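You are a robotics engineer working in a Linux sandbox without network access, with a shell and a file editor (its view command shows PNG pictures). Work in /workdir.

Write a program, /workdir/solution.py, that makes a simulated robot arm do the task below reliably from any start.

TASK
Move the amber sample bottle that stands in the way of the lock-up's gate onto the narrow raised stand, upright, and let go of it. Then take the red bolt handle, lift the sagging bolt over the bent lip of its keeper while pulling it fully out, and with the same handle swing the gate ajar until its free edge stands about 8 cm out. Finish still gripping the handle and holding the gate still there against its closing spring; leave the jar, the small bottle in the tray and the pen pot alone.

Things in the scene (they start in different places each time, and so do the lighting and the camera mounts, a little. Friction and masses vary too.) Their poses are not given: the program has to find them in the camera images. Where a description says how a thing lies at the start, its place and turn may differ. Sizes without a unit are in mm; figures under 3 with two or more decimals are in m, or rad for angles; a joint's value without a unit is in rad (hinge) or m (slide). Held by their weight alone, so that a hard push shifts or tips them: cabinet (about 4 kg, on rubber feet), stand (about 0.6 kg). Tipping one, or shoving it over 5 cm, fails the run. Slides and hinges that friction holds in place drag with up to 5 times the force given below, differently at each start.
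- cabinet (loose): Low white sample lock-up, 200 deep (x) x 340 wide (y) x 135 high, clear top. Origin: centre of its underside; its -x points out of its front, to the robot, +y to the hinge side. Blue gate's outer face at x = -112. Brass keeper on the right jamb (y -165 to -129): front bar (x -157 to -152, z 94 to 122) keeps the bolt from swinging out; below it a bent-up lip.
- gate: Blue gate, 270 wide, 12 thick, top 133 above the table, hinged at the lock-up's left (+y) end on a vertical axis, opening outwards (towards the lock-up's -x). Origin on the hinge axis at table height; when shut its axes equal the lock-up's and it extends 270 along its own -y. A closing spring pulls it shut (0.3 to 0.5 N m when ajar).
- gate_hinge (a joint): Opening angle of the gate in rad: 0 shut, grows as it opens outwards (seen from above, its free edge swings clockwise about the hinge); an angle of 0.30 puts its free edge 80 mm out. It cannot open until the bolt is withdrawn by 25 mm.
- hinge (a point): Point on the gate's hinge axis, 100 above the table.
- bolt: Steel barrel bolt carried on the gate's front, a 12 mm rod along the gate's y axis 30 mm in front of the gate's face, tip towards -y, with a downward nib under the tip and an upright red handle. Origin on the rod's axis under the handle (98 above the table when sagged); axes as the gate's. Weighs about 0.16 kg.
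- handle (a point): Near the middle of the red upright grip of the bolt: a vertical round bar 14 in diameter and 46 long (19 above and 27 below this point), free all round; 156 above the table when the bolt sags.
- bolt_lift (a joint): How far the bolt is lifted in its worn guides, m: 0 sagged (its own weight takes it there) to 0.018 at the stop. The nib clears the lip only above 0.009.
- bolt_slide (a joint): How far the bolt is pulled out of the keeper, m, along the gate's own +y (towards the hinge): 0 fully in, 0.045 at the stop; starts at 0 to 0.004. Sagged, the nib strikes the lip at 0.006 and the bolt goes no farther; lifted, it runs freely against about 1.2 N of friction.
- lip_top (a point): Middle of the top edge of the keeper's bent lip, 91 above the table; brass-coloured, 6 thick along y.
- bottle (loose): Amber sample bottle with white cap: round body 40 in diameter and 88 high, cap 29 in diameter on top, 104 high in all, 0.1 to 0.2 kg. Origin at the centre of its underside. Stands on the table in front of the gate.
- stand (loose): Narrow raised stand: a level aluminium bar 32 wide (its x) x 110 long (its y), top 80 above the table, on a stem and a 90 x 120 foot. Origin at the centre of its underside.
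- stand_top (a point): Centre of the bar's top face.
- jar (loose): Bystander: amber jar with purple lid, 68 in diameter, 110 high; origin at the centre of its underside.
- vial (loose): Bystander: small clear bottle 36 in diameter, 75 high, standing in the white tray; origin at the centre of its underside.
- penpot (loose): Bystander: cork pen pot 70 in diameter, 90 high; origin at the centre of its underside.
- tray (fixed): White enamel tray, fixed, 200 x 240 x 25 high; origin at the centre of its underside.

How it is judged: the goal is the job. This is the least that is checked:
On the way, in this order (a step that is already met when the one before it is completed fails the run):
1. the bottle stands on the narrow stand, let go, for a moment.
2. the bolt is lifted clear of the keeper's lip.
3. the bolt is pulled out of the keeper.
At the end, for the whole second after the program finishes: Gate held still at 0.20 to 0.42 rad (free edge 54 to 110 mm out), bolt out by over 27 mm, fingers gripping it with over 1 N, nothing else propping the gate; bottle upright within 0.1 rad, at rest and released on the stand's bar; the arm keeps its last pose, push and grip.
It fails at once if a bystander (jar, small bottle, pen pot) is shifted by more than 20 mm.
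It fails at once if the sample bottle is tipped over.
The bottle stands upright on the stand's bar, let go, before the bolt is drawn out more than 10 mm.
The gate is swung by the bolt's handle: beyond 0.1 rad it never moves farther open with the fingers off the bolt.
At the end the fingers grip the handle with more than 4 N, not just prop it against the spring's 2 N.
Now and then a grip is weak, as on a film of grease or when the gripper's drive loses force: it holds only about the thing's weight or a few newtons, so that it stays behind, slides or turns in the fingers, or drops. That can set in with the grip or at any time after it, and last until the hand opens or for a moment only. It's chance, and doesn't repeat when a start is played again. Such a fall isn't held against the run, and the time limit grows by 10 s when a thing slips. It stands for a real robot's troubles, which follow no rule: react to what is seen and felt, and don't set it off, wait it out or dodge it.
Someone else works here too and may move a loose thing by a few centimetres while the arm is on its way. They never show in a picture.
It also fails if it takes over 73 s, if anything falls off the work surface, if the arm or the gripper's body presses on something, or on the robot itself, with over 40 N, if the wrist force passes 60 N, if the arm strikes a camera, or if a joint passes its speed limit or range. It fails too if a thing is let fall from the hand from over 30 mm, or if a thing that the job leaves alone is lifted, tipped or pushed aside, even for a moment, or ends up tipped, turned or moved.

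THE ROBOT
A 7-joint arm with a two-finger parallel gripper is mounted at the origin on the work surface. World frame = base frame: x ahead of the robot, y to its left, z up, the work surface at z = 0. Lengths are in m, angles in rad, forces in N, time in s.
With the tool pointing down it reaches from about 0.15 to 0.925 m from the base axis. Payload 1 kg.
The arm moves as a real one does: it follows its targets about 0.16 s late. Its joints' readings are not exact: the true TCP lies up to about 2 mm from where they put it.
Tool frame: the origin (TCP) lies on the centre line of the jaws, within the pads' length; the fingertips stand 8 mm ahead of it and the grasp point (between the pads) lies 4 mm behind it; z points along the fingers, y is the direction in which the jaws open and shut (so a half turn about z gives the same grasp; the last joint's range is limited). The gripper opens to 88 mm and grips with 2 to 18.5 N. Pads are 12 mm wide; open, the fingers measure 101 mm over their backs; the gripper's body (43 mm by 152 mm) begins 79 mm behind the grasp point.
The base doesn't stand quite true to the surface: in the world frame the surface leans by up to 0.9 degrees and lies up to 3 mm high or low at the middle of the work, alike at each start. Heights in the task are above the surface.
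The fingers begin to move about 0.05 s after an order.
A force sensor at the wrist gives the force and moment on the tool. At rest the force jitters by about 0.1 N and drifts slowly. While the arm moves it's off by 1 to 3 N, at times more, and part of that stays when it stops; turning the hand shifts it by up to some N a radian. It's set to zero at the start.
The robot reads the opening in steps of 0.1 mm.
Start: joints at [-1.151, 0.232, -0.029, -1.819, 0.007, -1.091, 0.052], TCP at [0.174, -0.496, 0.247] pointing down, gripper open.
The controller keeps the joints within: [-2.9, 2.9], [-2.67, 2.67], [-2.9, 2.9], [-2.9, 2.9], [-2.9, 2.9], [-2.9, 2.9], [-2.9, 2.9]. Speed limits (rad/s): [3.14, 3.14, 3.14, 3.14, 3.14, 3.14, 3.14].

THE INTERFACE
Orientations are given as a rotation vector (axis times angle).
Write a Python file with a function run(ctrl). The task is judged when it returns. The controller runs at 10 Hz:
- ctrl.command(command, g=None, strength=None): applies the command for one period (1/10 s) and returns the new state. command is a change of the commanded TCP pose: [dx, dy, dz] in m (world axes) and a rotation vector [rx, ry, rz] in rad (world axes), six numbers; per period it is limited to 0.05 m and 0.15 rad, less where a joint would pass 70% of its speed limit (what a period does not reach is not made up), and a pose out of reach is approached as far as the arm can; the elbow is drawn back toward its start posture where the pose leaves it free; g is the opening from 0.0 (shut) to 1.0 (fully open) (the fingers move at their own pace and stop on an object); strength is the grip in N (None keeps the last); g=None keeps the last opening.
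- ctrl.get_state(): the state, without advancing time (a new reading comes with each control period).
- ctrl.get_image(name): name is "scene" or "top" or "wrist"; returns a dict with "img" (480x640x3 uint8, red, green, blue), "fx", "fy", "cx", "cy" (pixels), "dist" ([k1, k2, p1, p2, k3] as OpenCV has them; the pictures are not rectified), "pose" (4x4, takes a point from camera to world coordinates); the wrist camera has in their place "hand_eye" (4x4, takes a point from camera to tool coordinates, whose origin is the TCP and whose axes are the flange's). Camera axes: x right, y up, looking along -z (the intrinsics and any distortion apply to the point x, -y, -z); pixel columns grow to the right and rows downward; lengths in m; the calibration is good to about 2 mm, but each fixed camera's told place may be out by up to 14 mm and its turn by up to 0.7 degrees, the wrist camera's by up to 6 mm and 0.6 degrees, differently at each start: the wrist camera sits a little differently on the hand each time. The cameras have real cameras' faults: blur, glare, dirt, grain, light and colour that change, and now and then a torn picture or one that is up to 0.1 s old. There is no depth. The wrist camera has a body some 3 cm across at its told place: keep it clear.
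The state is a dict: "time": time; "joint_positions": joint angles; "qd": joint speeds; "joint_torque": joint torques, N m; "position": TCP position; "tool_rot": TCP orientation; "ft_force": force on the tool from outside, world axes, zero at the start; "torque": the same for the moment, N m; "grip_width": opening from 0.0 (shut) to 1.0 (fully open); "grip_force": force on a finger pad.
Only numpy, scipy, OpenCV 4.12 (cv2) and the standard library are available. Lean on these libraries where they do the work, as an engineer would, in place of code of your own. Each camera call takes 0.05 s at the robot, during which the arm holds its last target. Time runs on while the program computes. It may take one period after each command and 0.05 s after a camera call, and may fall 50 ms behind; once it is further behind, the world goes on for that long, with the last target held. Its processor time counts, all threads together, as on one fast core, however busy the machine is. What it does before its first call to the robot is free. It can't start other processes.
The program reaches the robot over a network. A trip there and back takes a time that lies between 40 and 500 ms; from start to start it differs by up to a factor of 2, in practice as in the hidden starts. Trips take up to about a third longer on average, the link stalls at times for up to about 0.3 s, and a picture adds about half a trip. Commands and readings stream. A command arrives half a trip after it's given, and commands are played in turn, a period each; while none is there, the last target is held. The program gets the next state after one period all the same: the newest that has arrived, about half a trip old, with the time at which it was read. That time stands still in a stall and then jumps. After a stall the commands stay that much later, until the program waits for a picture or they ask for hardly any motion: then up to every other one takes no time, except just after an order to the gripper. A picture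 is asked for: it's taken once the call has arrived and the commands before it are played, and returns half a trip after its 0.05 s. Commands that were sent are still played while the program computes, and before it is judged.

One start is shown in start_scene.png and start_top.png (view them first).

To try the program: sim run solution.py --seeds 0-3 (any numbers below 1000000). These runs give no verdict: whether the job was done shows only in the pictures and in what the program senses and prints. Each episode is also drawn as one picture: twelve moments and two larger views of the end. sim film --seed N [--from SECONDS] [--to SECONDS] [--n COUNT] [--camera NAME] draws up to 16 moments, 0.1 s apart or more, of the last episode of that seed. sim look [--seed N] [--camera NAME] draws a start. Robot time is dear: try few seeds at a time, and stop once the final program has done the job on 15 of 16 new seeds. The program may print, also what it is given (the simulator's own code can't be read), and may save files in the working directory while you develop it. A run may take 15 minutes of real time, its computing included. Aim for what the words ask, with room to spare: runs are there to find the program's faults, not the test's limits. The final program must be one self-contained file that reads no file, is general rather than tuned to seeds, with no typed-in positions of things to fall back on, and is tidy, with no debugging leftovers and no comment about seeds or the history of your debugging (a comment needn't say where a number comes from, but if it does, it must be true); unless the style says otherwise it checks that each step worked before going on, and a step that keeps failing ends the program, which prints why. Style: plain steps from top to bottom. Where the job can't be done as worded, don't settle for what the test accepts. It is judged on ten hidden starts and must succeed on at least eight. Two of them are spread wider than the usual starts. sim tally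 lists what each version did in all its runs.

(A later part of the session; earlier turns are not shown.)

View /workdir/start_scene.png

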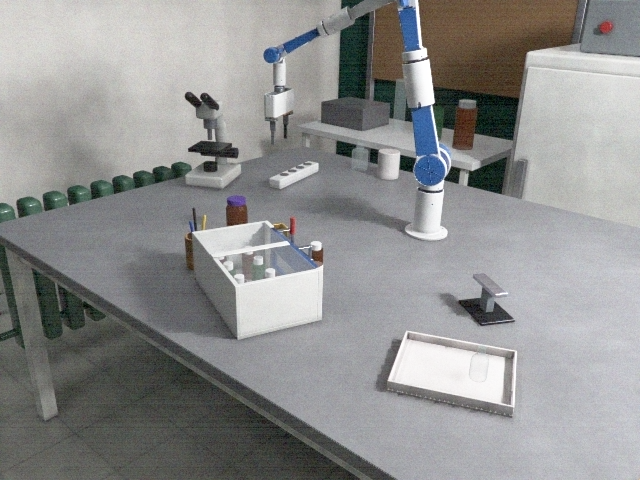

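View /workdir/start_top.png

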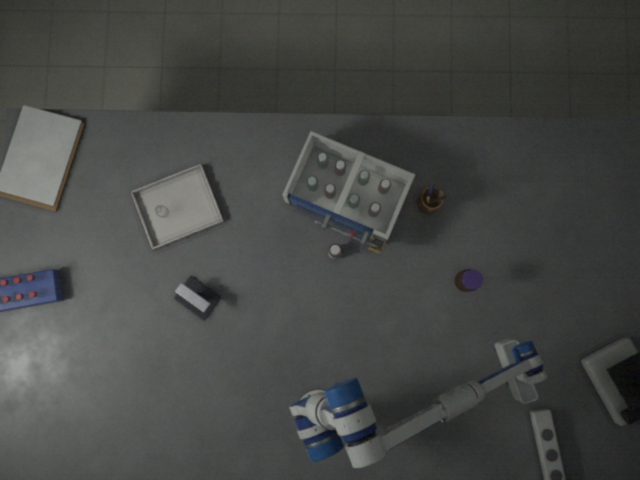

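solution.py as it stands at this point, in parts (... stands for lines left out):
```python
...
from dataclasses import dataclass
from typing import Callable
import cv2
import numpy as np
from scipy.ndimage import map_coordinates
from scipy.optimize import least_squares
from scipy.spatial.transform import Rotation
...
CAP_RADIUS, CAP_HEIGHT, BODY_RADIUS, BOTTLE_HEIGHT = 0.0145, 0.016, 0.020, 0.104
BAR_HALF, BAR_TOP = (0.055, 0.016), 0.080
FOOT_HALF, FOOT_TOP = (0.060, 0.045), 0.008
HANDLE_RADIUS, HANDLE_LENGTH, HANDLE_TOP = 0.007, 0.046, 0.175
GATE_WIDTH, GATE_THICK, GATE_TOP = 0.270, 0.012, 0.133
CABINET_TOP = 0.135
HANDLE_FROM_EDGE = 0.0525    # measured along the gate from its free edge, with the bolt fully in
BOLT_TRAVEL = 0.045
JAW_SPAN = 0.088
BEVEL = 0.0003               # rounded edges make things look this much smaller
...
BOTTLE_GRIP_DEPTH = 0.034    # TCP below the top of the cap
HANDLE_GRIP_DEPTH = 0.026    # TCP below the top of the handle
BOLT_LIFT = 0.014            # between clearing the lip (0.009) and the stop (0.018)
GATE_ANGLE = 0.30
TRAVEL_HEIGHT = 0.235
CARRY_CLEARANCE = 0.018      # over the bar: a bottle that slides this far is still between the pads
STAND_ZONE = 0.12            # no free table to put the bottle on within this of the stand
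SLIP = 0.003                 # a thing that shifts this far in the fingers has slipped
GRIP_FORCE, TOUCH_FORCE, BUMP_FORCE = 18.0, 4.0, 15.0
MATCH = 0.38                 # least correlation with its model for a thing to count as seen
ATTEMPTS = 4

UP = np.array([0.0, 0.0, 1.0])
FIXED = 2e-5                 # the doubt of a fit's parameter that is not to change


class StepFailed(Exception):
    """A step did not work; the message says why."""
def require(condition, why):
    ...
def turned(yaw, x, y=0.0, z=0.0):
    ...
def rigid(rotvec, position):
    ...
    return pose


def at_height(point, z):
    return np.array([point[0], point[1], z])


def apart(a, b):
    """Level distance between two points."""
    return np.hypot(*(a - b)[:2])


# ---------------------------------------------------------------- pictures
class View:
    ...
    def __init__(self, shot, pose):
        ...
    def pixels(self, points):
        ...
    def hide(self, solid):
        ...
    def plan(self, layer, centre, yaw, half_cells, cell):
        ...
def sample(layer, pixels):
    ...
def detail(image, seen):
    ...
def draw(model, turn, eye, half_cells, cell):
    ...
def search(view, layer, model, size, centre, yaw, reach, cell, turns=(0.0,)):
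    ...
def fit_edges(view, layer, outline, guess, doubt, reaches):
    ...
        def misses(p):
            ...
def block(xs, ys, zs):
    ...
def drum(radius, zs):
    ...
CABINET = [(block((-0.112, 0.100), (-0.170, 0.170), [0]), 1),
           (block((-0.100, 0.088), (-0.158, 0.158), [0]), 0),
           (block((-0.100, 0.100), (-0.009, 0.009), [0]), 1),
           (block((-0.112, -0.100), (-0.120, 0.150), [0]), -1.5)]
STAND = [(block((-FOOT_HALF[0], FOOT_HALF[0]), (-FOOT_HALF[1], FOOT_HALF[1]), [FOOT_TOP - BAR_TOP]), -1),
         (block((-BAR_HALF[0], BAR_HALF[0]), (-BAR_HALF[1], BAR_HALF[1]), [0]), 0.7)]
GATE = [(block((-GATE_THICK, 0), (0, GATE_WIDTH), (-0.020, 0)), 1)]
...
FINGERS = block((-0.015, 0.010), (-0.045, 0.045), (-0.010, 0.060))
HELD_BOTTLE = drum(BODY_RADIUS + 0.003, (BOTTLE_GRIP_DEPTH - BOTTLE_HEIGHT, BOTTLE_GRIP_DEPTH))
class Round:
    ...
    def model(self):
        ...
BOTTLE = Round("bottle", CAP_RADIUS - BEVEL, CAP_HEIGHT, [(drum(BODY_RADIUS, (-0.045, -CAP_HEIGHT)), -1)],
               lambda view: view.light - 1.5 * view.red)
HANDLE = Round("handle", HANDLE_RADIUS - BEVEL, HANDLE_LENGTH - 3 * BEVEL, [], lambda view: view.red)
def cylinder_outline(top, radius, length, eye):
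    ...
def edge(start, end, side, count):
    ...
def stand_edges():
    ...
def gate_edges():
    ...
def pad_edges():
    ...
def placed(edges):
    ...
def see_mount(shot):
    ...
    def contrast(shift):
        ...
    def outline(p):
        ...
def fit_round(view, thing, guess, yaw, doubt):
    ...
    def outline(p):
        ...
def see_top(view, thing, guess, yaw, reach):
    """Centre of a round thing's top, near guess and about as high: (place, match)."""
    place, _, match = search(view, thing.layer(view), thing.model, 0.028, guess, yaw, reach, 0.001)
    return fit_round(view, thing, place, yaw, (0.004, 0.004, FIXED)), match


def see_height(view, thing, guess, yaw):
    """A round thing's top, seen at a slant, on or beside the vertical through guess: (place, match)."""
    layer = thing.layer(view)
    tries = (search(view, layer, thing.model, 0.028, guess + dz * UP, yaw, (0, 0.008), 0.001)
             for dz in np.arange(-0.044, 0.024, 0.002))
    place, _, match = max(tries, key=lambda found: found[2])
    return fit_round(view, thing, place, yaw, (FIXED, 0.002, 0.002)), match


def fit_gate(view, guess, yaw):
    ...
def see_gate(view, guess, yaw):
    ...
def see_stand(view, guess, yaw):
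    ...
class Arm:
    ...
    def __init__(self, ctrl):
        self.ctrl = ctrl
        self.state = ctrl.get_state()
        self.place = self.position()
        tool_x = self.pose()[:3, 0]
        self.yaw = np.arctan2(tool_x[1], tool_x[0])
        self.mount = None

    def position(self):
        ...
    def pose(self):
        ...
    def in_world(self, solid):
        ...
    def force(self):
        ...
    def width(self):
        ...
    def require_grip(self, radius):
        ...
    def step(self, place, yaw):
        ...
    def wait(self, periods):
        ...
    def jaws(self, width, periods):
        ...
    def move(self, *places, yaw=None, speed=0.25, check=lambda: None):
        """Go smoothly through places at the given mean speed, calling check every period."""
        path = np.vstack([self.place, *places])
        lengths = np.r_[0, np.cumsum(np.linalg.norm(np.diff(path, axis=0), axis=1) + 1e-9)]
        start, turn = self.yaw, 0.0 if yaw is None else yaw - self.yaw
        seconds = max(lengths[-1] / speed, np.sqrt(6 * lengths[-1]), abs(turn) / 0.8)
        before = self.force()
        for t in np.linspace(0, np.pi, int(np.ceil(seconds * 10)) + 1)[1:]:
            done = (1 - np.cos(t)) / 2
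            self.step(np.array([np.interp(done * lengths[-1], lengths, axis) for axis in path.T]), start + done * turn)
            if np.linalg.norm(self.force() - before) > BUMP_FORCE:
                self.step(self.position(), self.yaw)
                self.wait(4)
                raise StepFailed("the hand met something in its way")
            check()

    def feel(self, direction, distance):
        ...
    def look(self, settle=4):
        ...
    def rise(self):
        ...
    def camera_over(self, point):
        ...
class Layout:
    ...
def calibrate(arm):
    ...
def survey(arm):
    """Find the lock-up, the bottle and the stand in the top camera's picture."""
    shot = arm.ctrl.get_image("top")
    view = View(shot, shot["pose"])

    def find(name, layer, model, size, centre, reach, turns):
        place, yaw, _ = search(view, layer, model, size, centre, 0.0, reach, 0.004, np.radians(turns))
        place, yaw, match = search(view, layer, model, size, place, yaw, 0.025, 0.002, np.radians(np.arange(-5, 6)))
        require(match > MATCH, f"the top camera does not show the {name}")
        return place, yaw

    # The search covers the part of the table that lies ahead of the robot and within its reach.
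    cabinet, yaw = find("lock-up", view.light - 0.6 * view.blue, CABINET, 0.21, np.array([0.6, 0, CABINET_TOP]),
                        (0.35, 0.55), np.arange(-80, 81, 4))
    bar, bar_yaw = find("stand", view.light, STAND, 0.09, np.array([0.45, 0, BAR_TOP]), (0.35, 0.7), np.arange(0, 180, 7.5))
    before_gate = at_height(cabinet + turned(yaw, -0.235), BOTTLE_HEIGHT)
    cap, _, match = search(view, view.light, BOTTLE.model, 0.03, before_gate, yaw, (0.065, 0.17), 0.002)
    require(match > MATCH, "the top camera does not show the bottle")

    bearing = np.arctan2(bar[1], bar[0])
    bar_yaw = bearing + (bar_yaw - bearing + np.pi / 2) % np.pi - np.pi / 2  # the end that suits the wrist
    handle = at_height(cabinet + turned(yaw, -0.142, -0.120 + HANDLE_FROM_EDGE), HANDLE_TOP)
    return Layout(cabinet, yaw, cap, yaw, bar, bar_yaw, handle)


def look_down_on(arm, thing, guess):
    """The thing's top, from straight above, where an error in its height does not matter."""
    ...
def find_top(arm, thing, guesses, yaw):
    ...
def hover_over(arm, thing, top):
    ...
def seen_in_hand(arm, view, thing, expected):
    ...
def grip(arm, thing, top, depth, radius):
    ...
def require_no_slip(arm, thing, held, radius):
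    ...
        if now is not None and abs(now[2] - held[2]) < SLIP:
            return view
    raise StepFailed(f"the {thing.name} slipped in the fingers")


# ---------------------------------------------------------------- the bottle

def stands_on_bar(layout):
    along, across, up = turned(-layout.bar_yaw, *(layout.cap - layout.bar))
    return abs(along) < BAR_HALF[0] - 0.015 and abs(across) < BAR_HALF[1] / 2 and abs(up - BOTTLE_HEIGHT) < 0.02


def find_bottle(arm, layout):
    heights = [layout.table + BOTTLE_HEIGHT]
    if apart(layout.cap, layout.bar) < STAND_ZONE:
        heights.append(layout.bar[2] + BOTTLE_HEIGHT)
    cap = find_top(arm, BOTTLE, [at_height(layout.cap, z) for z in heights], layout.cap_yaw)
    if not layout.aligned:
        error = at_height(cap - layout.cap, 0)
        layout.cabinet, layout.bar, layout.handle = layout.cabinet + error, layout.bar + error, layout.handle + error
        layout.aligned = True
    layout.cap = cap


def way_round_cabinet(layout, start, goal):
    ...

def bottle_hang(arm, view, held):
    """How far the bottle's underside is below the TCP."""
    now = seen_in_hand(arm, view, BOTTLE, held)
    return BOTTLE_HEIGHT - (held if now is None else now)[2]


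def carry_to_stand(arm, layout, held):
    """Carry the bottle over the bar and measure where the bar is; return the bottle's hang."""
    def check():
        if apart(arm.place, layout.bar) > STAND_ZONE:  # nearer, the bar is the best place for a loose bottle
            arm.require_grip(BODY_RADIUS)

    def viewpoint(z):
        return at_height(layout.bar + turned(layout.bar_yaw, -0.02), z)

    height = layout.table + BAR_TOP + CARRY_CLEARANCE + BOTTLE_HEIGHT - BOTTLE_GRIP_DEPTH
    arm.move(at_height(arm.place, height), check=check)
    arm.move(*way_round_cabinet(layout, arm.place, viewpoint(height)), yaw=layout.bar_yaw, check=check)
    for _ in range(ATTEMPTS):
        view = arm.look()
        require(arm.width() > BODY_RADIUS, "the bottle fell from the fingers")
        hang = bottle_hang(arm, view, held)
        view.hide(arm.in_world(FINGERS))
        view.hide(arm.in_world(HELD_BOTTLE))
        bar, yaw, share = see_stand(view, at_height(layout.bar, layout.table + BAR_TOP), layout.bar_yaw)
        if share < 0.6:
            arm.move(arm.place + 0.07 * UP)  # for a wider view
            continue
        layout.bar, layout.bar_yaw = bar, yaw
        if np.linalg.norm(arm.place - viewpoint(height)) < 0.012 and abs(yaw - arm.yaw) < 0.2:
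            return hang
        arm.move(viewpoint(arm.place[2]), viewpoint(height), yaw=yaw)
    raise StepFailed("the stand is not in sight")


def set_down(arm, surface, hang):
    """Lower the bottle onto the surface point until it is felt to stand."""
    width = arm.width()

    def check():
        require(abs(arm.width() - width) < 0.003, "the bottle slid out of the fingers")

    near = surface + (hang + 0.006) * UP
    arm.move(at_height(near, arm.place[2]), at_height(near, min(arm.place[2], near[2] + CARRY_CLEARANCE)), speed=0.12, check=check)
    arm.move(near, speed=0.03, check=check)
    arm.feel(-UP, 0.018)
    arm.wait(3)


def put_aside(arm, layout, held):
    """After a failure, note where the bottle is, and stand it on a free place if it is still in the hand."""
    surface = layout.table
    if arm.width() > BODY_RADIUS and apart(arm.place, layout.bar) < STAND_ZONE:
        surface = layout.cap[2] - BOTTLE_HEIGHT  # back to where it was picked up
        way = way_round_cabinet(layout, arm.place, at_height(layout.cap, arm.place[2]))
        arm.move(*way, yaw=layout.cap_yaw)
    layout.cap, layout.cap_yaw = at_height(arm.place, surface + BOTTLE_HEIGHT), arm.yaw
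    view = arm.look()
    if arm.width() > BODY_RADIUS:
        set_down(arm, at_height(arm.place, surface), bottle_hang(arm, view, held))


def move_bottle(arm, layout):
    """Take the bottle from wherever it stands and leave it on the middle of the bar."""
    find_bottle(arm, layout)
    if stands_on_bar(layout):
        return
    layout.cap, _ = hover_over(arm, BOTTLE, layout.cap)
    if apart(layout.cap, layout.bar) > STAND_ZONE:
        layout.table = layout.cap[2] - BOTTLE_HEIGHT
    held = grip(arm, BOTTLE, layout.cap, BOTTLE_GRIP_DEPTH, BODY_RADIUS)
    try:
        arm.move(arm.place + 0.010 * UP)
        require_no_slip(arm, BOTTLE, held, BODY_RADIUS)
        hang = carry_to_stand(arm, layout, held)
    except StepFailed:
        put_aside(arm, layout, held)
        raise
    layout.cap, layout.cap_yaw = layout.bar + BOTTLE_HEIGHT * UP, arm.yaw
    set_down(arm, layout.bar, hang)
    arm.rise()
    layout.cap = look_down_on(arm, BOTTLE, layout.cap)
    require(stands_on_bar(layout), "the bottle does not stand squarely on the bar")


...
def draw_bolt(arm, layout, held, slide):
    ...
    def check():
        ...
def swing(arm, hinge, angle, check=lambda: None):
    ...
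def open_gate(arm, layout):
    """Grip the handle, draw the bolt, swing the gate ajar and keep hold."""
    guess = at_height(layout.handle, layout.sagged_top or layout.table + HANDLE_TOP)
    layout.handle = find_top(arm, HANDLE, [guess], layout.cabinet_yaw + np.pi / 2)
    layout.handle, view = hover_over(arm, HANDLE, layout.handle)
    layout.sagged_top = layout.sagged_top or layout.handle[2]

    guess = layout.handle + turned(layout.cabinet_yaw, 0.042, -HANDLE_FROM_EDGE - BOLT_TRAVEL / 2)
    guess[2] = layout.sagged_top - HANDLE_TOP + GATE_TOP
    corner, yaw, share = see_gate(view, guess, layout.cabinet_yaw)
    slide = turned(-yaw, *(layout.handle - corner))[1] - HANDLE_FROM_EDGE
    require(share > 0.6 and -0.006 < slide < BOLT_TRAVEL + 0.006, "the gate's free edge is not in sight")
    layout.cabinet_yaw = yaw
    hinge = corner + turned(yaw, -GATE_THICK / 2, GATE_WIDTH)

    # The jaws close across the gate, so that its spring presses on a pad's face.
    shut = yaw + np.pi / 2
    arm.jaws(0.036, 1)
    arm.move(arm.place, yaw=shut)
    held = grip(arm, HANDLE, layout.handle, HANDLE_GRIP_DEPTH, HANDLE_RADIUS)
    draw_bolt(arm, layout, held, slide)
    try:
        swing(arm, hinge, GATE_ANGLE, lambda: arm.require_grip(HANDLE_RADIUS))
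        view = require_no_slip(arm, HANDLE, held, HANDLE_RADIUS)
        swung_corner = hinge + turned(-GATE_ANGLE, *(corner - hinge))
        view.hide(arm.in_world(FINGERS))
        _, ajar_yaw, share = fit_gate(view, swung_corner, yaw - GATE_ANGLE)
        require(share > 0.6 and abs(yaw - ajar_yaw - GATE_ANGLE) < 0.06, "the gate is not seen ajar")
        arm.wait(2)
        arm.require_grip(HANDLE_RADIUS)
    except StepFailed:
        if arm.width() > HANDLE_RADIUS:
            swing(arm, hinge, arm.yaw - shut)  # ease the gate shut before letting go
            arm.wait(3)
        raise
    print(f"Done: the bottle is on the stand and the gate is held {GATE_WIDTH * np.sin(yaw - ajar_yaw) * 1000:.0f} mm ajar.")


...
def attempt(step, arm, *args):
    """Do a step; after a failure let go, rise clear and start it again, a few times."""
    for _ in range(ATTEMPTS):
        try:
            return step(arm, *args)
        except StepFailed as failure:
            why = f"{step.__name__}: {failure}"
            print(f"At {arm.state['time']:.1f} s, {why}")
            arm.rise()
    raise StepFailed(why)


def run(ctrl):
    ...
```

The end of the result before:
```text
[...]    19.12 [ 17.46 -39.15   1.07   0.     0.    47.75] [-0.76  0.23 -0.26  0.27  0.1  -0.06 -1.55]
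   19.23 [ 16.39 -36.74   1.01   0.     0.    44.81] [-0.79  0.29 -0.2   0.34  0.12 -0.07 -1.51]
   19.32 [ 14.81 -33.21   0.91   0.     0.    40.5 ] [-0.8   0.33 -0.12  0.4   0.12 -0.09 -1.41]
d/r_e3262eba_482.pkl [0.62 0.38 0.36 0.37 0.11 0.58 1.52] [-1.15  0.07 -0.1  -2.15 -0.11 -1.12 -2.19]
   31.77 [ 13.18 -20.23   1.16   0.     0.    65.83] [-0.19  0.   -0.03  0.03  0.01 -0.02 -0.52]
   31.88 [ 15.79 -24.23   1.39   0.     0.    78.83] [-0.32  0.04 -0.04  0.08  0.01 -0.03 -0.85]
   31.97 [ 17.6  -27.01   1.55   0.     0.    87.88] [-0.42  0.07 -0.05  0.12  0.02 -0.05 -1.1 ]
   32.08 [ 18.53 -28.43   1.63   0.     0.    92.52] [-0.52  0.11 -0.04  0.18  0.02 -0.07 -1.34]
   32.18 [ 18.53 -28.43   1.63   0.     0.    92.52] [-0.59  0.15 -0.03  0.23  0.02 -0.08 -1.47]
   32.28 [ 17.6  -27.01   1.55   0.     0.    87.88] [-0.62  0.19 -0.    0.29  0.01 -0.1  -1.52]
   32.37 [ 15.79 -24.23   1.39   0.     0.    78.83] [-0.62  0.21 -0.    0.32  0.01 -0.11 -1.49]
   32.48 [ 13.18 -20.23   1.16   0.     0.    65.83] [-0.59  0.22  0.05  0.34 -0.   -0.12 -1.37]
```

```bash
cd /workdir; python3 - <<'E'
s=open('solution.py').read()
# wrist-joint speed
s=s.replace("""        seconds = max(lengths[-1] / speed, np.sqrt(6 * lengths[-1]), abs(turn) / 0.8)
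""","""        last_joint_turn = turn - (bearing(path[-1]) - bearing(path[0]))
        seconds = max(lengths[-1] / speed, np.sqrt(6 * lengths[-1]), abs(turn) / 0.8, abs(last_joint_turn) / 0.9)
""")
s=s.replace('''def apart(a, b):''','''def bearing(point):
    return np.arctan2(point[1], point[0])


def apart(a, b):''')
s=s.replace("""        tool_x = self.pose()[:3, 0]
        self.yaw = np.arctan2(tool_x[1], tool_x[0])
""","""        self.yaw = bearing(self.pose()[:3, 0])
""")
s=s.replace("""    bearing = np.arctan2(bar[1], bar[0])
    bar_yaw = bearing + (bar_yaw - bearing + np.pi / 2) % np.pi - np.pi / 2  # the end that suits the wrist
""","""    bar_yaw -= np.pi * np.round((bar_yaw - bearing(bar)) / np.pi)  # the end that suits the wrist
""")
s=s.replace("""    place, _, match = search(view, thing.layer(view), thing.model, 0.028, guess, yaw, reach, 0.001)
    return fit_round(view, thing, place, yaw, (0.004""","""    layer = thing.layer(view)
    place, _, _ = search(view, layer, thing.model, 0.028, guess, yaw, reach, 0.001)
    place, _, match = search(view, layer, thing.model, 0.028, place, yaw, 0.012, 0.001)  # drawn as seen there
    return fit_round(view, thing, place, yaw, (0.004""")
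a=s.index('def stands_on_bar(');b=s.index('def find_bottle(')
s=s[:a]+'''def over_bar(layout, point, margin):
    """Whether point lies over the bar, at least margin inside its long edges and well inside its ends."""
    along, across, _ = turned(-layout.bar_yaw, *(point - layout.bar))
    return abs(along) < BAR_HALF[0] - BODY_RADIUS and abs(across) < BAR_HALF[1] - margin


def stands_on_bar(layout):
    return over_bar(layout, layout.cap, 0.008) and layout.cap[2] > layout.bar[2] + BOTTLE_HEIGHT - 0.02


'''+s[b:]
a=s.index('def carry_to_stand(');b=s.index('def set_down(')
s=s[:a]+'''def stand_viewpoint(layout):
    """The TCP place that holds the bottle just over the bar, a little back so that the camera sees the bar."""
    height = layout.table + BAR_TOP + CARRY_CLEARANCE + BOTTLE_HEIGHT - BOTTLE_GRIP_DEPTH
    return at_height(layout.bar + turned(layout.bar_yaw, -0.02), height)


def carry_to_stand(arm, layout):
    def check():
        if apart(arm.place, layout.bar) > STAND_ZONE:  # nearer, the bar is the best place for a loose bottle
            arm.require_grip(BODY_RADIUS)

    goal = stand_viewpoint(layout)
    arm.move(at_height(arm.place, goal[2]), check=check)
    arm.move(*way_round_cabinet(layout, arm.place, goal), yaw=layout.bar_yaw, check=check)


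def find_stand(arm, layout, view):
    """Look for the stand past the bottle in the hand and note its place; tell if it was seen."""
    view.hide(arm.in_world(FINGERS))
    view.hide(arm.in_world(HELD_BOTTLE))
    bar, yaw, share = see_stand(view, at_height(layout.bar, layout.table + BAR_TOP), layout.bar_yaw)
    if share > EDGE_SHARE:
        layout.bar, layout.bar_yaw = bar, yaw
    return share > EDGE_SHARE


'''+s[b:]
s=s.replace('''    arm.feel(-UP, 0.018)
    arm.wait(3)


def put_aside(''','''    arm.feel(-UP, 0.018)  # a weak grip just slides down the standing bottle, so no touch need be felt
    arm.wait(3)


def place_on_bar(arm, layout, held):
    """Stand the bottle on the middle of the bar, following the stand if it has been moved."""
    for _ in range(ATTEMPTS):
        view = arm.look()
        require(arm.width() > BODY_RADIUS, "the bottle fell from the fingers")
        hang = bottle_hang(arm, view, held)
        if not find_stand(arm, layout, view):
            arm.move(arm.place + 0.07 * UP)  # for a wider view
            continue
        if np.linalg.norm(arm.place - stand_viewpoint(layout)) < 0.012 and abs(layout.bar_yaw - arm.yaw) < 0.2:
            set_down(arm, layout.bar, hang)
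            if find_stand(arm, layout, arm.look(0)) and over_bar(layout, arm.position(), 0.010):
                return
        goal = stand_viewpoint(layout)
        clear = max(goal[2], arm.place[2])
        arm.move(at_height(arm.place, clear), at_height(goal, clear), goal, yaw=layout.bar_yaw)
    raise StepFailed("the stand is not in sight under the bottle")


def put_aside(''')
s=s.replace("""        hang = carry_to_stand(arm, layout, held)
""","""        carry_to_stand(arm, layout)
        place_on_bar(arm, layout, held)
""").replace("    set_down(arm, layout.bar, hang)\n    arm.rise()","    arm.rise()")
s=s.replace("require(share > 0.6 and","require(share > EDGE_SHARE and")
s=s.replace("ATTEMPTS = 4\n","EDGE_SHARE = 0.6             # least share of its outline found, likewise\nATTEMPTS = 4\n")
s=s.replace("""        way = way_round_cabinet(layout, arm.place, at_height(layout.cap, arm.place[2]))
        arm.move(*way, yaw=layout.cap_yaw)
""","""        arm.move(*way_round_cabinet(layout, arm.place, at_height(layout.cap, arm.place[2])), yaw=layout.cap_yaw)
""")
open('solution.py','w').write(s)
E
cat solution.py; python3 -m pyflakes solution.py 2>&1 | head; awk 'length>120' solution.py
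```

```text
"""Put the sample bottle on the stand, draw the bolt and hold the gate ajar.

The top camera gives the rough layout. The wrist camera, whose mounting is first measured
against the finger pads, then finds each thing just before it is touched and shows whether it
has slipped in the fingers. The tool points straight down throughout.
"""
from dataclasses import dataclass
from typing import Callable

import cv2
import numpy as np
from scipy.ndimage import map_coordinates
from scipy.optimize import least_squares
from scipy.spatial.transform import Rotation

cv2.setNumThreads(1)

# Sizes of the things and of the hand, m.
CAP_RADIUS, CAP_HEIGHT, BODY_RADIUS, BOTTLE_HEIGHT = 0.0145, 0.016, 0.020, 0.104
BAR_HALF, BAR_TOP = (0.055, 0.016), 0.080
FOOT_HALF, FOOT_TOP = (0.060, 0.045), 0.008
HANDLE_RADIUS, HANDLE_LENGTH, HANDLE_TOP = 0.007, 0.046, 0.175
GATE_WIDTH, GATE_THICK, GATE_TOP = 0.270, 0.012, 0.133
CABINET_TOP = 0.135
HANDLE_FROM_EDGE = 0.0525    # measured along the gate from its free edge, with the bolt fully in
BOLT_TRAVEL = 0.045
JAW_SPAN = 0.088
BEVEL = 0.0003               # rounded edges make things look this much smaller

# How the job is done.
BOTTLE_GRIP_DEPTH = 0.034    # TCP below the top of the cap
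HANDLE_GRIP_DEPTH = 0.026    # TCP below the top of the handle
BOLT_LIFT = 0.014            # between clearing the lip (0.009) and the stop (0.018)
GATE_ANGLE = 0.30
TRAVEL_HEIGHT = 0.235
CARRY_CLEARANCE = 0.018      # over the bar: a bottle that slides this far is still between the pads
STAND_ZONE = 0.12            # no free table to put the bottle on within this of the stand
SLIP = 0.003                 # a thing that shifts this far in the fingers has slipped
GRIP_FORCE, TOUCH_FORCE, BUMP_FORCE = 18.0, 4.0, 15.0
MATCH = 0.38                 # least correlation with its model for a thing to count as seen
EDGE_SHARE = 0.6             # least share of its outline found, likewise
ATTEMPTS = 4

UP = np.array([0.0, 0.0, 1.0])
FIXED = 2e-5                 # the doubt of a fit's parameter that is not to change


class StepFailed(Exception):
    """A step did not work; the message says why."""


def require(condition, why):
    if not condition:
        raise StepFailed(why)


def turned(yaw, x, y=0.0, z=0.0):
    """World vector of (x, y, z) given in axes turned by yaw about the vertical."""
    c, s = np.cos(yaw), np.sin(yaw)
    return np.stack(np.broadcast_arrays(c * x - s * y, s * x + c * y, z), axis=-1)


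def rigid(rotvec, position):
    pose = np.eye(4)
    pose[:3, :3] = Rotation.from_rotvec(rotvec).as_matrix()
    pose[:3, 3] = position
    return pose


def at_height(point, z):
    return np.array([point[0], point[1], z])


def bearing(point):
    return np.arctan2(point[1], point[0])


def apart(a, b):
    """Level distance between two points."""
    return np.hypot(*(a - b)[:2])


# ---------------------------------------------------------------- pictures

class View:
    """A picture, split into colour layers, with the pose of its camera."""

    def __init__(self, shot, pose):
        self.eye = pose[:3, 3]
        self.axes = pose[:3, :3] * [1, -1, -1]
        self.matrix = np.array([[shot["fx"], 0, shot["cx"]], [0, shot["fy"], shot["cy"]], [0, 0, 1]])
        self.dist = np.asarray(shot["dist"], float)
        grey = np.median(shot["img"][::8, ::8].reshape(-1, 3), axis=0) + 1
        rgb = cv2.GaussianBlur(shot["img"].astype(np.float32), (0, 0), 0.8)
        r, g, b = (layer / np.float32(level) for layer, level in zip(cv2.split(rgb), grey))
        total = r + g + b + 0.3
        self.light = np.sqrt(np.minimum(g, b))
        self.red = 3 * (r - np.maximum(g, b)) / total
        self.blue = 3 * np.maximum(b - r, 0) / total
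        self.clear = np.ones_like(r)

    def pixels(self, points):
        rays = (points - self.eye) @ self.axes
        return cv2.projectPoints(rays, np.zeros(3), np.zeros(3), self.matrix, self.dist)[0][:, 0]

    def hide(self, solid):
        """Leave out the part of the picture that a convex solid covers."""
        cv2.fillConvexPoly(self.clear, cv2.convexHull(np.int32(self.pixels(solid))), 0)

    def plan(self, layer, centre, yaw, half_cells, cell):
        """The layer redrawn on the level plane through centre, and the mask of what is in view."""
        nx, ny = half_cells
        corner = centre - turned(yaw, nx * cell, ny * cell)
        to_ray = self.axes.T @ np.column_stack([turned(yaw, cell), turned(yaw, 0, cell), corner - self.eye])
        warp = (np.linalg.inv(to_ray), np.eye(3), (2 * nx + 1, 2 * ny + 1), cv2.CV_32FC1)
        u, v = cv2.initUndistortRectifyMap(self.matrix, self.dist, *warp)
        x, y = cv2.initUndistortRectifyMap(np.eye(3), None, *warp)
        seen = cv2.remap(self.clear, u, v, cv2.INTER_LINEAR) * (x * x + y * y < 0.8) > 0.99
        return cv2.remap(layer, u, v, cv2.INTER_LINEAR), seen.astype(np.float32)


def sample(layer, pixels):
    return map_coordinates(layer, [pixels[..., 1], pixels[..., 0]], order=1, mode="nearest")


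def detail(image, seen):
    """The image less its local mean; zero where it is not seen."""
    mean = cv2.GaussianBlur(image * seen, (0, 0), 4) / (cv2.GaussianBlur(seen, (0, 0), 4) + 1e-6)
    return (image - mean) * seen


def draw(model, turn, eye, half_cells, cell):
    """The model's solids as they fall on its own level plane when seen from eye."""
    canvas = np.zeros((2 * half_cells + 1,) * 2, np.uint8) + 128
    for corners, shade in model:
        points = turned(turn, *corners.T)
        flat = eye[:2] + (points - eye)[:, :2] * eye[2] / (eye[2] - points[:, 2:])
        hull = cv2.convexHull(np.int32((flat / cell + half_cells) * 16))
        cv2.fillConvexPoly(canvas, hull, 128 + 60 * shade, shift=4)
    return cv2.GaussianBlur(np.float32(canvas), (0, 0), 0.8)


def search(view, layer, model, size, centre, yaw, reach, cell, turns=(0.0,)):
    """Where, within reach of centre, the layer looks most like the model: (place, yaw, match)."""
    n = int(size / cell)
    span = [int(r / cell) for r in np.broadcast_to(reach, 2)]
    plan = detail(*view.plan(layer, centre, yaw, (span[0] + n, span[1] + n), cell))
    energy = cv2.boxFilter(plan * plan + 4e-4, -1, (2 * n + 1,) * 2, normalize=False)[n:-n, n:-n]
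    best = (centre, yaw, -1.0)
    for turn in turns:
        template = draw(model, turn, turned(-yaw, *(view.eye - centre)), n, cell)
        template = detail(template, np.ones_like(template))
        scores = cv2.matchTemplate(plan, template / np.linalg.norm(template), cv2.TM_CCORR) / np.sqrt(energy)
        _, match, _, (col, row) = cv2.minMaxLoc(scores)
        if match > best[2]:
            best = (centre + turned(yaw, (col - span[0]) * cell, (row - span[1]) * cell), yaw + turn, match)
    return best


def fit_edges(view, layer, outline, guess, doubt, reaches):
    """Adjust an outline's parameters to the layer's edges: (parameters, share of the outline found).

    outline(parameters) gives points on edges and, for each, a point beside it where the layer
    is lower. doubt is how far each parameter may be from guess; reaches are in pixels.
    """
    params, doubt = np.array(guess, float), np.array(doubt)
    for reach in reaches:
        on, beside = outline(params)
        at = view.pixels(on)
        normals = view.pixels(beside) - at
        normals /= np.linalg.norm(normals, axis=1, keepdims=True)
        offsets = np.arange(-reach - 1.5, reach + 1.6, 0.25)
        profiles = sample(layer, at[:, None] + offsets[:, None] * normals[:, None])
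        drops = profiles[:, :-12] - profiles[:, 12:]
        edges = at + offsets[6 + drops.argmax(axis=1), None] * normals
        inside = ((at > reach) & (at < np.array(layer.shape[::-1]) - reach)).all(axis=1) & (sample(view.clear, at) > 0.5)
        weights = inside * np.clip(drops.max(axis=1) / 0.25, 0, 1) ** 2

        def misses(p):
            return ((view.pixels(outline(p)[0]) - edges) * normals).sum(axis=1) * weights

        params = least_squares(lambda p: np.r_[misses(p), (p - guess) / doubt], params,
                               x_scale=doubt, loss="soft_l1", f_scale=0.5, max_nfev=12, ftol=1e-3).x
    at = view.pixels(outline(params)[0])
    contrast = sample(layer, at - 2.5 * normals) - sample(layer, at + 2.5 * normals)
    return params, np.sum(inside & (contrast > 0.04)) / max(inside.sum(), len(at) / 3)


# ---------------------------------------------------------------- what the things look like

def block(xs, ys, zs):
    return np.array([(x, y, z) for x in xs for y in ys for z in zs], float)


def drum(radius, zs):
    return np.vstack([turned(np.linspace(0, 2 * np.pi, 24), radius, 0.0, z) for z in zs])


# Models are lists of (convex solid, shade), far to near, with the origin on the thing's top.
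CABINET = [(block((-0.112, 0.100), (-0.170, 0.170), [0]), 1),
           (block((-0.100, 0.088), (-0.158, 0.158), [0]), 0),
           (block((-0.100, 0.100), (-0.009, 0.009), [0]), 1),
           (block((-0.112, -0.100), (-0.120, 0.150), [0]), -1.5)]
STAND = [(block((-FOOT_HALF[0], FOOT_HALF[0]), (-FOOT_HALF[1], FOOT_HALF[1]), [FOOT_TOP - BAR_TOP]), -1),
         (block((-BAR_HALF[0], BAR_HALF[0]), (-BAR_HALF[1], BAR_HALF[1]), [0]), 0.7)]
GATE = [(block((-GATE_THICK, 0), (0, GATE_WIDTH), (-0.020, 0)), 1)]

# Solids round the TCP that hide part of the wrist camera's picture.
FINGERS = block((-0.015, 0.010), (-0.045, 0.045), (-0.010, 0.060))
HELD_BOTTLE = drum(BODY_RADIUS + 0.003, (BOTTLE_GRIP_DEPTH - BOTTLE_HEIGHT, BOTTLE_GRIP_DEPTH))


@dataclass
class Round:
    """A thing that is found by the upright cylinder at its top."""
    name: str
    radius: float
    length: float
    below: list          # solids under the cylinder
    layer: Callable      # the layer of a view in which the cylinder stands out

    @property
    def model(self):
        return self.below + [(drum(self.radius, (-self.length, 0)), 1)]


BOTTLE = Round("bottle", CAP_RADIUS - BEVEL, CAP_HEIGHT, [(drum(BODY_RADIUS, (-0.045, -CAP_HEIGHT)), -1)],
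               lambda view: view.light - 1.5 * view.red)
HANDLE = Round("handle", HANDLE_RADIUS - BEVEL, HANDLE_LENGTH - 3 * BEVEL, [], lambda view: view.red)


def cylinder_outline(top, radius, length, eye):
    """Silhouette of the two ends of an upright cylinder, as seen from eye."""
    outward = turned(np.linspace(0, 2 * np.pi, 48, endpoint=False), 1.0)
    facing = outward @ (eye - top) > radius
    points = top + radius * outward - np.outer(facing, length * UP)
    return points, points + 0.001 * outward


def edge(start, end, side, count):
    """Points along a straight edge, and the points 1 mm to the given side of them."""
    points = np.linspace(start, end, count + 2)[1:-1]
    return np.array([points, points + 0.001 * np.asarray(side)])


def stand_edges():
    (bx, by), (fx, fy), low = np.subtract(BAR_HALF, BEVEL), FOOT_HALF, FOOT_TOP - BAR_TOP
    edges = []
    for s in (-1, 1):
        edges += [edge((-bx, s * by, 0), (bx, s * by, 0), (0, s, 0), 40),
                  edge((-fx, s * fy, low), (fx, s * fy, low), (0, -s, 0), 24),
                  edge((s * fx, 0.024, low), (s * fx, fy, low), (-s, 0, 0), 6),
                  edge((s * fx, -0.024, low), (s * fx, -fy, low), (-s, 0, 0), 6)]
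    return np.hstack(edges)


def gate_edges():
    """The inner edge of the gate's top, and its free end."""
    return np.hstack([edge((0, 0, 0), (0, 0.220, 0), (1, 0, 0), 80),
                      edge((0, 0, 0), (-GATE_THICK, 0, 0), (0, -1, 0), 8)])


def pad_edges():
    """Outline of the open jaws' black pads in the tool frame, as measured in wrist pictures."""
    edges = []
    for s, face, tip in ((-1, -0.0440, 0.0064), (1, 0.0445, 0.0074)):
        back, half, root = s * 0.0468, 0.005, -0.0402
        edges += [edge((half, back, tip), (half, face, tip), (0, 0, -1), 4),
                  edge((half, face, tip), (-half, face, tip), (0, s, 0), 10),
                  edge((-half, face, tip), (-half, face, root), (1, 0, 0), 24),
                  edge((-half, face, root), (-half, back, root), (1, 0, 0), 4),
                  edge((-half, back, root), (half, back, root), (0, -s, 0), 8),
                  edge((half, back, root), (half, back, tip), (-1, 0, 0), 12)]
    return np.hstack(edges)


def placed(edges):
    """The outline function of edges that lie at (x, y, z, yaw)."""
    return lambda p: p[:3] + turned(p[3], *np.moveaxis(edges, -1, 0))


def see_mount(shot):
    """The wrist camera's true pose on the tool, from where it sees the pads: (pose, share found)."""
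    view = View(shot, shot["hand_eye"])
    pads = pad_edges()

    def contrast(shift):
        light, dark = (sample(view.light, view.pixels(p - shift)) for p in (2 * pads[0] - pads[1], pads[1]))
        return np.minimum(light - dark, 0.25).sum()

    def outline(p):
        return (pads - view.eye - p[:3]) @ Rotation.from_rotvec(p[3:]).as_matrix() + view.eye

    steps = np.arange(-8, 9) * 0.001
    shift = max(block(steps, steps, steps[2::4]), key=contrast)
    p, share = fit_edges(view, view.light, outline, np.r_[shift, 0, 0, 0], [0.004] * 3 + [0.002] * 3, (5, 3, 3))
    pose = rigid(p[3:], view.eye + p[:3])
    pose[:3, :3] = pose[:3, :3] @ shot["hand_eye"][:3, :3]
    return pose, share


def fit_round(view, thing, guess, yaw, doubt):
    """Fit the thing's silhouette; doubt is along, across and above the direction yaw."""
    def outline(p):
        return cylinder_outline(guess + turned(yaw, *p), thing.radius, thing.length, view.eye)

    p, _ = fit_edges(view, thing.layer(view), outline, np.zeros(3), doubt, (6, 3))
    return guess + turned(yaw, *p)


def see_top(view, thing, guess, yaw, reach):
    """Centre of a round thing's top, near guess and about as high: (place, match)."""
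    layer = thing.layer(view)
    place, _, _ = search(view, layer, thing.model, 0.028, guess, yaw, reach, 0.001)
    place, _, match = search(view, layer, thing.model, 0.028, place, yaw, 0.012, 0.001)  # drawn as seen there
    return fit_round(view, thing, place, yaw, (0.004, 0.004, FIXED)), match


def see_height(view, thing, guess, yaw):
    """A round thing's top, seen at a slant, on or beside the vertical through guess: (place, match)."""
    layer = thing.layer(view)
    tries = (search(view, layer, thing.model, 0.028, guess + dz * UP, yaw, (0, 0.008), 0.001)
             for dz in np.arange(-0.044, 0.024, 0.002))
    place, _, match = max(tries, key=lambda found: found[2])
    return fit_round(view, thing, place, yaw, (FIXED, 0.002, 0.002)), match


def fit_gate(view, guess, yaw):
    p, share = fit_edges(view, view.blue, placed(gate_edges()), np.r_[guess, yaw], (0.005, 0.005, FIXED, 0.05), (16, 6, 3))
    return p[:3], p[3], share


def see_gate(view, guess, yaw):
    """Inner top corner of the gate's free edge, the gate's yaw, and the share of its edge found."""
    place, yaw, _ = search(view, view.blue, GATE, 0.060, guess, yaw, (0.015, 0.035), 0.002, np.arange(-0.3, 0.31, 0.04))
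    return fit_gate(view, place, yaw)


def see_stand(view, guess, yaw):
    """Centre of the bar's top, the yaw of its length, and the share of its edges found."""
< truncated lines 341-458 >
...ts on the hand."""
    arm.mount, share = see_mount(arm.ctrl.get_image("wrist"))
    if share < 0.8:
        arm.move(arm.place * (0.92, 0.92, 1))  # to another background
        raise StepFailed("the wrist camera does not show the finger pads")


def survey(arm):
    """Find the lock-up, the bottle and the stand in the top camera's picture."""
    shot = arm.ctrl.get_image("top")
    view = View(shot, shot["pose"])

    def find(name, layer, model, size, centre, reach, turns):
        place, yaw, _ = search(view, layer, model, size, centre, 0.0, reach, 0.004, np.radians(turns))
        place, yaw, match = search(view, layer, model, size, place, yaw, 0.025, 0.002, np.radians(np.arange(-5, 6)))
        require(match > MATCH, f"the top camera does not show the {name}")
        return place, yaw

    # The search covers the part of the table that lies ahead of the robot and within its reach.
    cabinet, yaw = find("lock-up", view.light - 0.6 * view.blue, CABINET, 0.21, np.array([0.6, 0, CABINET_TOP]),
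                        (0.35, 0.55), np.arange(-80, 81, 4))
    bar, bar_yaw = find("stand", view.light, STAND, 0.09, np.array([0.45, 0, BAR_TOP]), (0.35, 0.7), np.arange(0, 180, 7.5))
    before_gate = at_height(cabinet + turned(yaw, -0.235), BOTTLE_HEIGHT)
    cap, _, match = search(view, view.light, BOTTLE.model, 0.03, before_gate, yaw, (0.065, 0.17), 0.002)
    require(match > MATCH, "the top camera does not show the bottle")

    bar_yaw -= np.pi * np.round((bar_yaw - bearing(bar)) / np.pi)  # the end that suits the wrist
    handle = at_height(cabinet + turned(yaw, -0.142, -0.120 + HANDLE_FROM_EDGE), HANDLE_TOP)
    return Layout(cabinet, yaw, cap, yaw, bar, bar_yaw, handle)


def look_down_on(arm, thing, guess):
    """The thing's top, from straight above, where an error in its height does not matter."""
    arm.move(at_height(arm.camera_over(guess), max(guess[2] + 0.04, arm.place[2] - 0.06)))
    top, match = see_top(arm.look(), thing, guess, arm.yaw, 0.05)
    require(match > MATCH, f"the {thing.name} is not in sight upright")
    return top


def find_top(arm, thing, guesses, yaw):
    """Find a round thing near one of the guesses, which differ only in height."""
    arm.move(at_height(guesses[0], TRAVEL_HEIGHT), yaw=yaw, speed=0.3)
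    view = arm.look()
    top, match = max((see_top(view, thing, guess, yaw, 0.08) for guess in guesses), key=lambda seen: seen[1])
    require(match > MATCH, f"the {thing.name} is not in sight upright")
    return look_down_on(arm, thing, top)


def hover_over(arm, thing, top):
    """Bring the fingers just above the thing and measure its height from there: (top, view)."""
    arm.move(at_height(top, arm.place[2]), top + 0.03 * UP)
    view = arm.look()
    seen, match = see_height(view, thing, top, arm.yaw)
    require(match > MATCH and apart(seen, top) < 0.004 and abs(seen[2] - top[2]) < 0.014,
            f"the {thing.name} is no longer where it was")
    return at_height(top, seen[2]), view


def seen_in_hand(arm, view, thing, expected):
    """The held thing's top less the TCP, given what that was at the grip; None if it is not seen."""
    offset = turned(arm.yaw, *expected)
    top, match = see_height(view, thing, arm.position() + offset, arm.yaw)
    return np.array([*expected[:2], top[2] - arm.position()[2]]) if match > MATCH else None


def grip(arm, thing, top, depth, radius):
    """Close on the thing at depth below its top; return where its top lies in the hand."""
    arm.move(top - depth * UP, speed=0.08)
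    arm.wait(3)
    arm.jaws(0, 5)
    view = arm.look(1)
    arm.require_grip(radius)
    held = seen_in_hand(arm, view, thing, np.array([0, 0, depth]))
    require(held is not None and abs(held[2] - depth) < 0.007, f"the {thing.name} is not in the middle of the pads")
    return held


def require_no_slip(arm, thing, held, radius):
    """Check that the thing lies in the fingers as it did at the grip; a second picture confirms a doubt."""
    for settle in (4, 1):
        view = arm.look(settle)
        arm.require_grip(radius)
        now = seen_in_hand(arm, view, thing, held)
        if now is not None and abs(now[2] - held[2]) < SLIP:
            return view
    raise StepFailed(f"the {thing.name} slipped in the fingers")


# ---------------------------------------------------------------- the bottle

def over_bar(layout, point, margin):
    """Whether point lies over the bar, at least margin inside its long edges and well inside its ends."""
    along, across, _ = turned(-layout.bar_yaw, *(point - layout.bar))
    return abs(along) < BAR_HALF[0] - BODY_RADIUS and abs(across) < BAR_HALF[1] - margin


def stands_on_bar(layout):
    return over_bar(layout, layout.cap, 0.008) and layout.cap[2] > layout.bar[2] + BOTTLE_HEIGHT - 0.02


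def find_bottle(arm, layout):
    heights = [layout.table + BOTTLE_HEIGHT]
    if apart(layout.cap, layout.bar) < STAND_ZONE:
        heights.append(layout.bar[2] + BOTTLE_HEIGHT)
    cap = find_top(arm, BOTTLE, [at_height(layout.cap, z) for z in heights], layout.cap_yaw)
    if not layout.aligned:
        error = at_height(cap - layout.cap, 0)
        layout.cabinet, layout.bar, layout.handle = layout.cabinet + error, layout.bar + error, layout.handle + error
        layout.aligned = True
    layout.cap = cap


def way_round_cabinet(layout, start, goal):
    """Places from start to goal that keep the bottle clear of the lock-up's front and corners."""
    a, b = (turned(-layout.cabinet_yaw, *(p - layout.cabinet)) for p in (start, goal))
    if min(a[1], b[1]) > 0.22 or max(a[1], b[1]) < -0.22 or apart(start, goal) < 0.02:
        return [goal]
    corners = [(-0.21, np.clip(y, -0.22, 0.22), z) for x, y, z in (a, b) if x > -0.21]
    return [*(layout.cabinet + turned(layout.cabinet_yaw, *corner) for corner in corners), goal]


def bottle_hang(arm, view, held):
    """How far the bottle's underside is below the TCP."""
    now = seen_in_hand(arm, view, BOTTLE, held)
    return BOTTLE_HEIGHT - (held if now is None else now)[2]


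def stand_viewpoint(layout):
    """The TCP place that holds the bottle just over the bar, a little back so that the camera sees the bar."""
    height = layout.table + BAR_TOP + CARRY_CLEARANCE + BOTTLE_HEIGHT - BOTTLE_GRIP_DEPTH
    return at_height(layout.bar + turned(layout.bar_yaw, -0.02), height)


def carry_to_stand(arm, layout):
    def check():
        if apart(arm.place, layout.bar) > STAND_ZONE:  # nearer, the bar is the best place for a loose bottle
            arm.require_grip(BODY_RADIUS)

    goal = stand_viewpoint(layout)
    arm.move(at_height(arm.place, goal[2]), check=check)
    arm.move(*way_round_cabinet(layout, arm.place, goal), yaw=layout.bar_yaw, check=check)


def find_stand(arm, layout, view):
    """Look for the stand past the bottle in the hand and note its place; tell if it was seen."""
    view.hide(arm.in_world(FINGERS))
    view.hide(arm.in_world(HELD_BOTTLE))
    bar, yaw, share = see_stand(view, at_height(layout.bar, layout.table + BAR_TOP), layout.bar_yaw)
    if share > EDGE_SHARE:
        layout.bar, layout.bar_yaw = bar, yaw
    return share > EDGE_SHARE


def set_down(arm, surface, hang):
    """Lower the bottle onto the surface point until it is felt to stand."""
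    width = arm.width()

    def check():
        require(abs(arm.width() - width) < 0.003, "the bottle slid out of the fingers")

    near = surface + (hang + 0.006) * UP
    arm.move(at_height(near, arm.place[2]), at_height(near, min(arm.place[2], near[2] + CARRY_CLEARANCE)), speed=0.12, check=check)
    arm.move(near, speed=0.03, check=check)
    arm.feel(-UP, 0.018)  # a weak grip just slides down the standing bottle, so no touch need be felt
    arm.wait(3)


def place_on_bar(arm, layout, held):
    """Stand the bottle on the middle of the bar, following the stand if it has been moved."""
    for _ in range(ATTEMPTS):
        view = arm.look()
        require(arm.width() > BODY_RADIUS, "the bottle fell from the fingers")
        hang = bottle_hang(arm, view, held)
        if not find_stand(arm, layout, view):
            arm.move(arm.place + 0.07 * UP)  # for a wider view
            continue
        if np.linalg.norm(arm.place - stand_viewpoint(layout)) < 0.012 and abs(layout.bar_yaw - arm.yaw) < 0.2:
            set_down(arm, layout.bar, hang)
            if find_stand(arm, layout, arm.look(0)) and over_bar(layout, arm.position(), 0.010):
                return
        goal = stand_viewpoint(layout)
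        clear = max(goal[2], arm.place[2])
        arm.move(at_height(arm.place, clear), at_height(goal, clear), goal, yaw=layout.bar_yaw)
    raise StepFailed("the stand is not in sight under the bottle")


def put_aside(arm, layout, held):
    """After a failure, note where the bottle is, and stand it on a free place if it is still in the hand."""
    surface = layout.table
    if arm.width() > BODY_RADIUS and apart(arm.place, layout.bar) < STAND_ZONE:
        surface = layout.cap[2] - BOTTLE_HEIGHT  # back to where it was picked up
        arm.move(*way_round_cabinet(layout, arm.place, at_height(layout.cap, arm.place[2])), yaw=layout.cap_yaw)
    layout.cap, layout.cap_yaw = at_height(arm.place, surface + BOTTLE_HEIGHT), arm.yaw
    view = arm.look()
    if arm.width() > BODY_RADIUS:
        set_down(arm, at_height(arm.place, surface), bottle_hang(arm, view, held))


def move_bottle(arm, layout):
    """Take the bottle from wherever it stands and leave it on the middle of the bar."""
    find_bottle(arm, layout)
    if stands_on_bar(layout):
        return
    layout.cap, _ = hover_over(arm, BOTTLE, layout.cap)
    if apart(layout.cap, layout.bar) > STAND_ZONE:
        layout.table = layout.cap[2] - BOTTLE_HEIGHT
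    held = grip(arm, BOTTLE, layout.cap, BOTTLE_GRIP_DEPTH, BODY_RADIUS)
    try:
        arm.move(arm.place + 0.010 * UP)
        require_no_slip(arm, BOTTLE, held, BODY_RADIUS)
        carry_to_stand(arm, layout)
        place_on_bar(arm, layout, held)
    except StepFailed:
        put_aside(arm, layout, held)
        raise
    layout.cap, layout.cap_yaw = layout.bar + BOTTLE_HEIGHT * UP, arm.yaw
    arm.rise()
    layout.cap = look_down_on(arm, BOTTLE, layout.cap)
    require(stands_on_bar(layout), "the bottle does not stand squarely on the bar")


# ---------------------------------------------------------------- the bolt and the gate

def draw_bolt(arm, layout, held, slide):
    """Lift the gripped bolt, which is already out by slide, and pull it to its stop."""
    def check():
        arm.require_grip(HANDLE_RADIUS)

    outwards = turned(layout.cabinet_yaw, 0, 1.0)
    start = arm.position()
    arm.move(arm.place + (layout.sagged_top + BOLT_LIFT - layout.handle[2]) * UP, speed=0.025, check=check)
    require_no_slip(arm, HANDLE, held, HANDLE_RADIUS)
    arm.move(arm.place + max(BOLT_TRAVEL - slide - 0.004, 0) * outwards, speed=0.025, check=check)
    at_stop = arm.feel(outwards, 0.014)
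    require_no_slip(arm, HANDLE, held, HANDLE_RADIUS)
    slide += (arm.position() - start) @ outwards
    require(at_stop and slide > BOLT_TRAVEL - 0.008, f"the bolt is not at its stop, at {slide * 1000:.0f} mm out")


def swing(arm, hinge, angle, check=lambda: None):
    """Turn the hand about the hinge, opening the gate by angle."""
    arc = [hinge + turned(-a, *(arm.place - hinge)) for a in np.linspace(0, angle, 12)]
    arm.move(*arc, yaw=arm.yaw - angle, speed=0.03, check=check)


def open_gate(arm, layout):
    """Grip the handle, draw the bolt, swing the gate ajar and keep hold."""
    guess = at_height(layout.handle, layout.sagged_top or layout.table + HANDLE_TOP)
    layout.handle = find_top(arm, HANDLE, [guess], layout.cabinet_yaw + np.pi / 2)
    layout.handle, view = hover_over(arm, HANDLE, layout.handle)
    layout.sagged_top = layout.sagged_top or layout.handle[2]

    guess = layout.handle + turned(layout.cabinet_yaw, 0.042, -HANDLE_FROM_EDGE - BOLT_TRAVEL / 2)
    guess[2] = layout.sagged_top - HANDLE_TOP + GATE_TOP
    corner, yaw, share = see_gate(view, guess, layout.cabinet_yaw)
    slide = turned(-yaw, *(layout.handle - corner))[1] - HANDLE_FROM_EDGE
    require(share > EDGE_SHARE and -0.006 < slide < BOLT_TRAVEL + 0.006, "the gate's free edge is not in sight")
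    layout.cabinet_yaw = yaw
    hinge = corner + turned(yaw, -GATE_THICK / 2, GATE_WIDTH)

    # The jaws close across the gate, so that its spring presses on a pad's face.
    shut = yaw + np.pi / 2
    arm.jaws(0.036, 1)
    arm.move(arm.place, yaw=shut)
    held = grip(arm, HANDLE, layout.handle, HANDLE_GRIP_DEPTH, HANDLE_RADIUS)
    draw_bolt(arm, layout, held, slide)
    try:
        swing(arm, hinge, GATE_ANGLE, lambda: arm.require_grip(HANDLE_RADIUS))
        view = require_no_slip(arm, HANDLE, held, HANDLE_RADIUS)
        swung_corner = hinge + turned(-GATE_ANGLE, *(corner - hinge))
        view.hide(arm.in_world(FINGERS))
        _, ajar_yaw, share = fit_gate(view, swung_corner, yaw - GATE_ANGLE)
        require(share > EDGE_SHARE and abs(yaw - ajar_yaw - GATE_ANGLE) < 0.06, "the gate is not seen ajar")
        arm.wait(2)
        arm.require_grip(HANDLE_RADIUS)
    except StepFailed:
        if arm.width() > HANDLE_RADIUS:
            swing(arm, hinge, arm.yaw - shut)  # ease the gate shut before letting go
            arm.wait(3)
        raise
    print(f"Done: the bottle is on the stand and the gate is held {GATE_WIDTH * np.sin(yaw - ajar_yaw) * 1000:.0f} mm ajar.")


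# ---------------------------------------------------------------- the job

def attempt(step, arm, *args):
    """Do a step; after a failure let go, rise clear and start it again, a few times."""
    for _ in range(ATTEMPTS):
        try:
            return step(arm, *args)
        except StepFailed as failure:
            why = f"{step.__name__}: {failure}"
            print(f"At {arm.state['time']:.1f} s, {why}")
            arm.rise()
    raise StepFailed(why)


def run(ctrl):
    arm = Arm(ctrl)
    try:
        attempt(calibrate, arm)
        layout = attempt(survey, arm)
        attempt(move_bottle, arm, layout)
        attempt(open_gate, arm, layout)
    except StepFailed as failure:
        print(f"Gave up. {failure}")
        inside = ((at > reach) & (at < np.array(layer.shape[::-1]) - reach)).all(axis=1) & (sample(view.clear, at) > 0.5)
    p, share = fit_edges(view, view.blue, placed(gate_edges()), np.r_[guess, yaw], (0.005, 0.005, FIXED, 0.05), (16, 6, 3))
    p, share = fit_edges(view, view.light, placed(stand_edges()), np.r_[place, yaw], (0.01, 0.01, 0.005, 0.05), (14, 6, 3))
    bar, bar_yaw = find("stand", view.light, STAND, 0.09, np.array([0.45, 0, BAR_TOP]), (0.35, 0.7), np.arange(0, 180, 7.5))
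    arm.move(at_height(near, arm.place[2]), at_height(near, min(arm.place[2], near[2] + CARRY_CLEARANCE)), speed=0.12, check=check)
    print(f"Done: the bottle is on the stand and the gate is held {GATE_WIDTH * np.sin(yaw - ajar_yaw) * 1000:.0f} mm ajar.")
```

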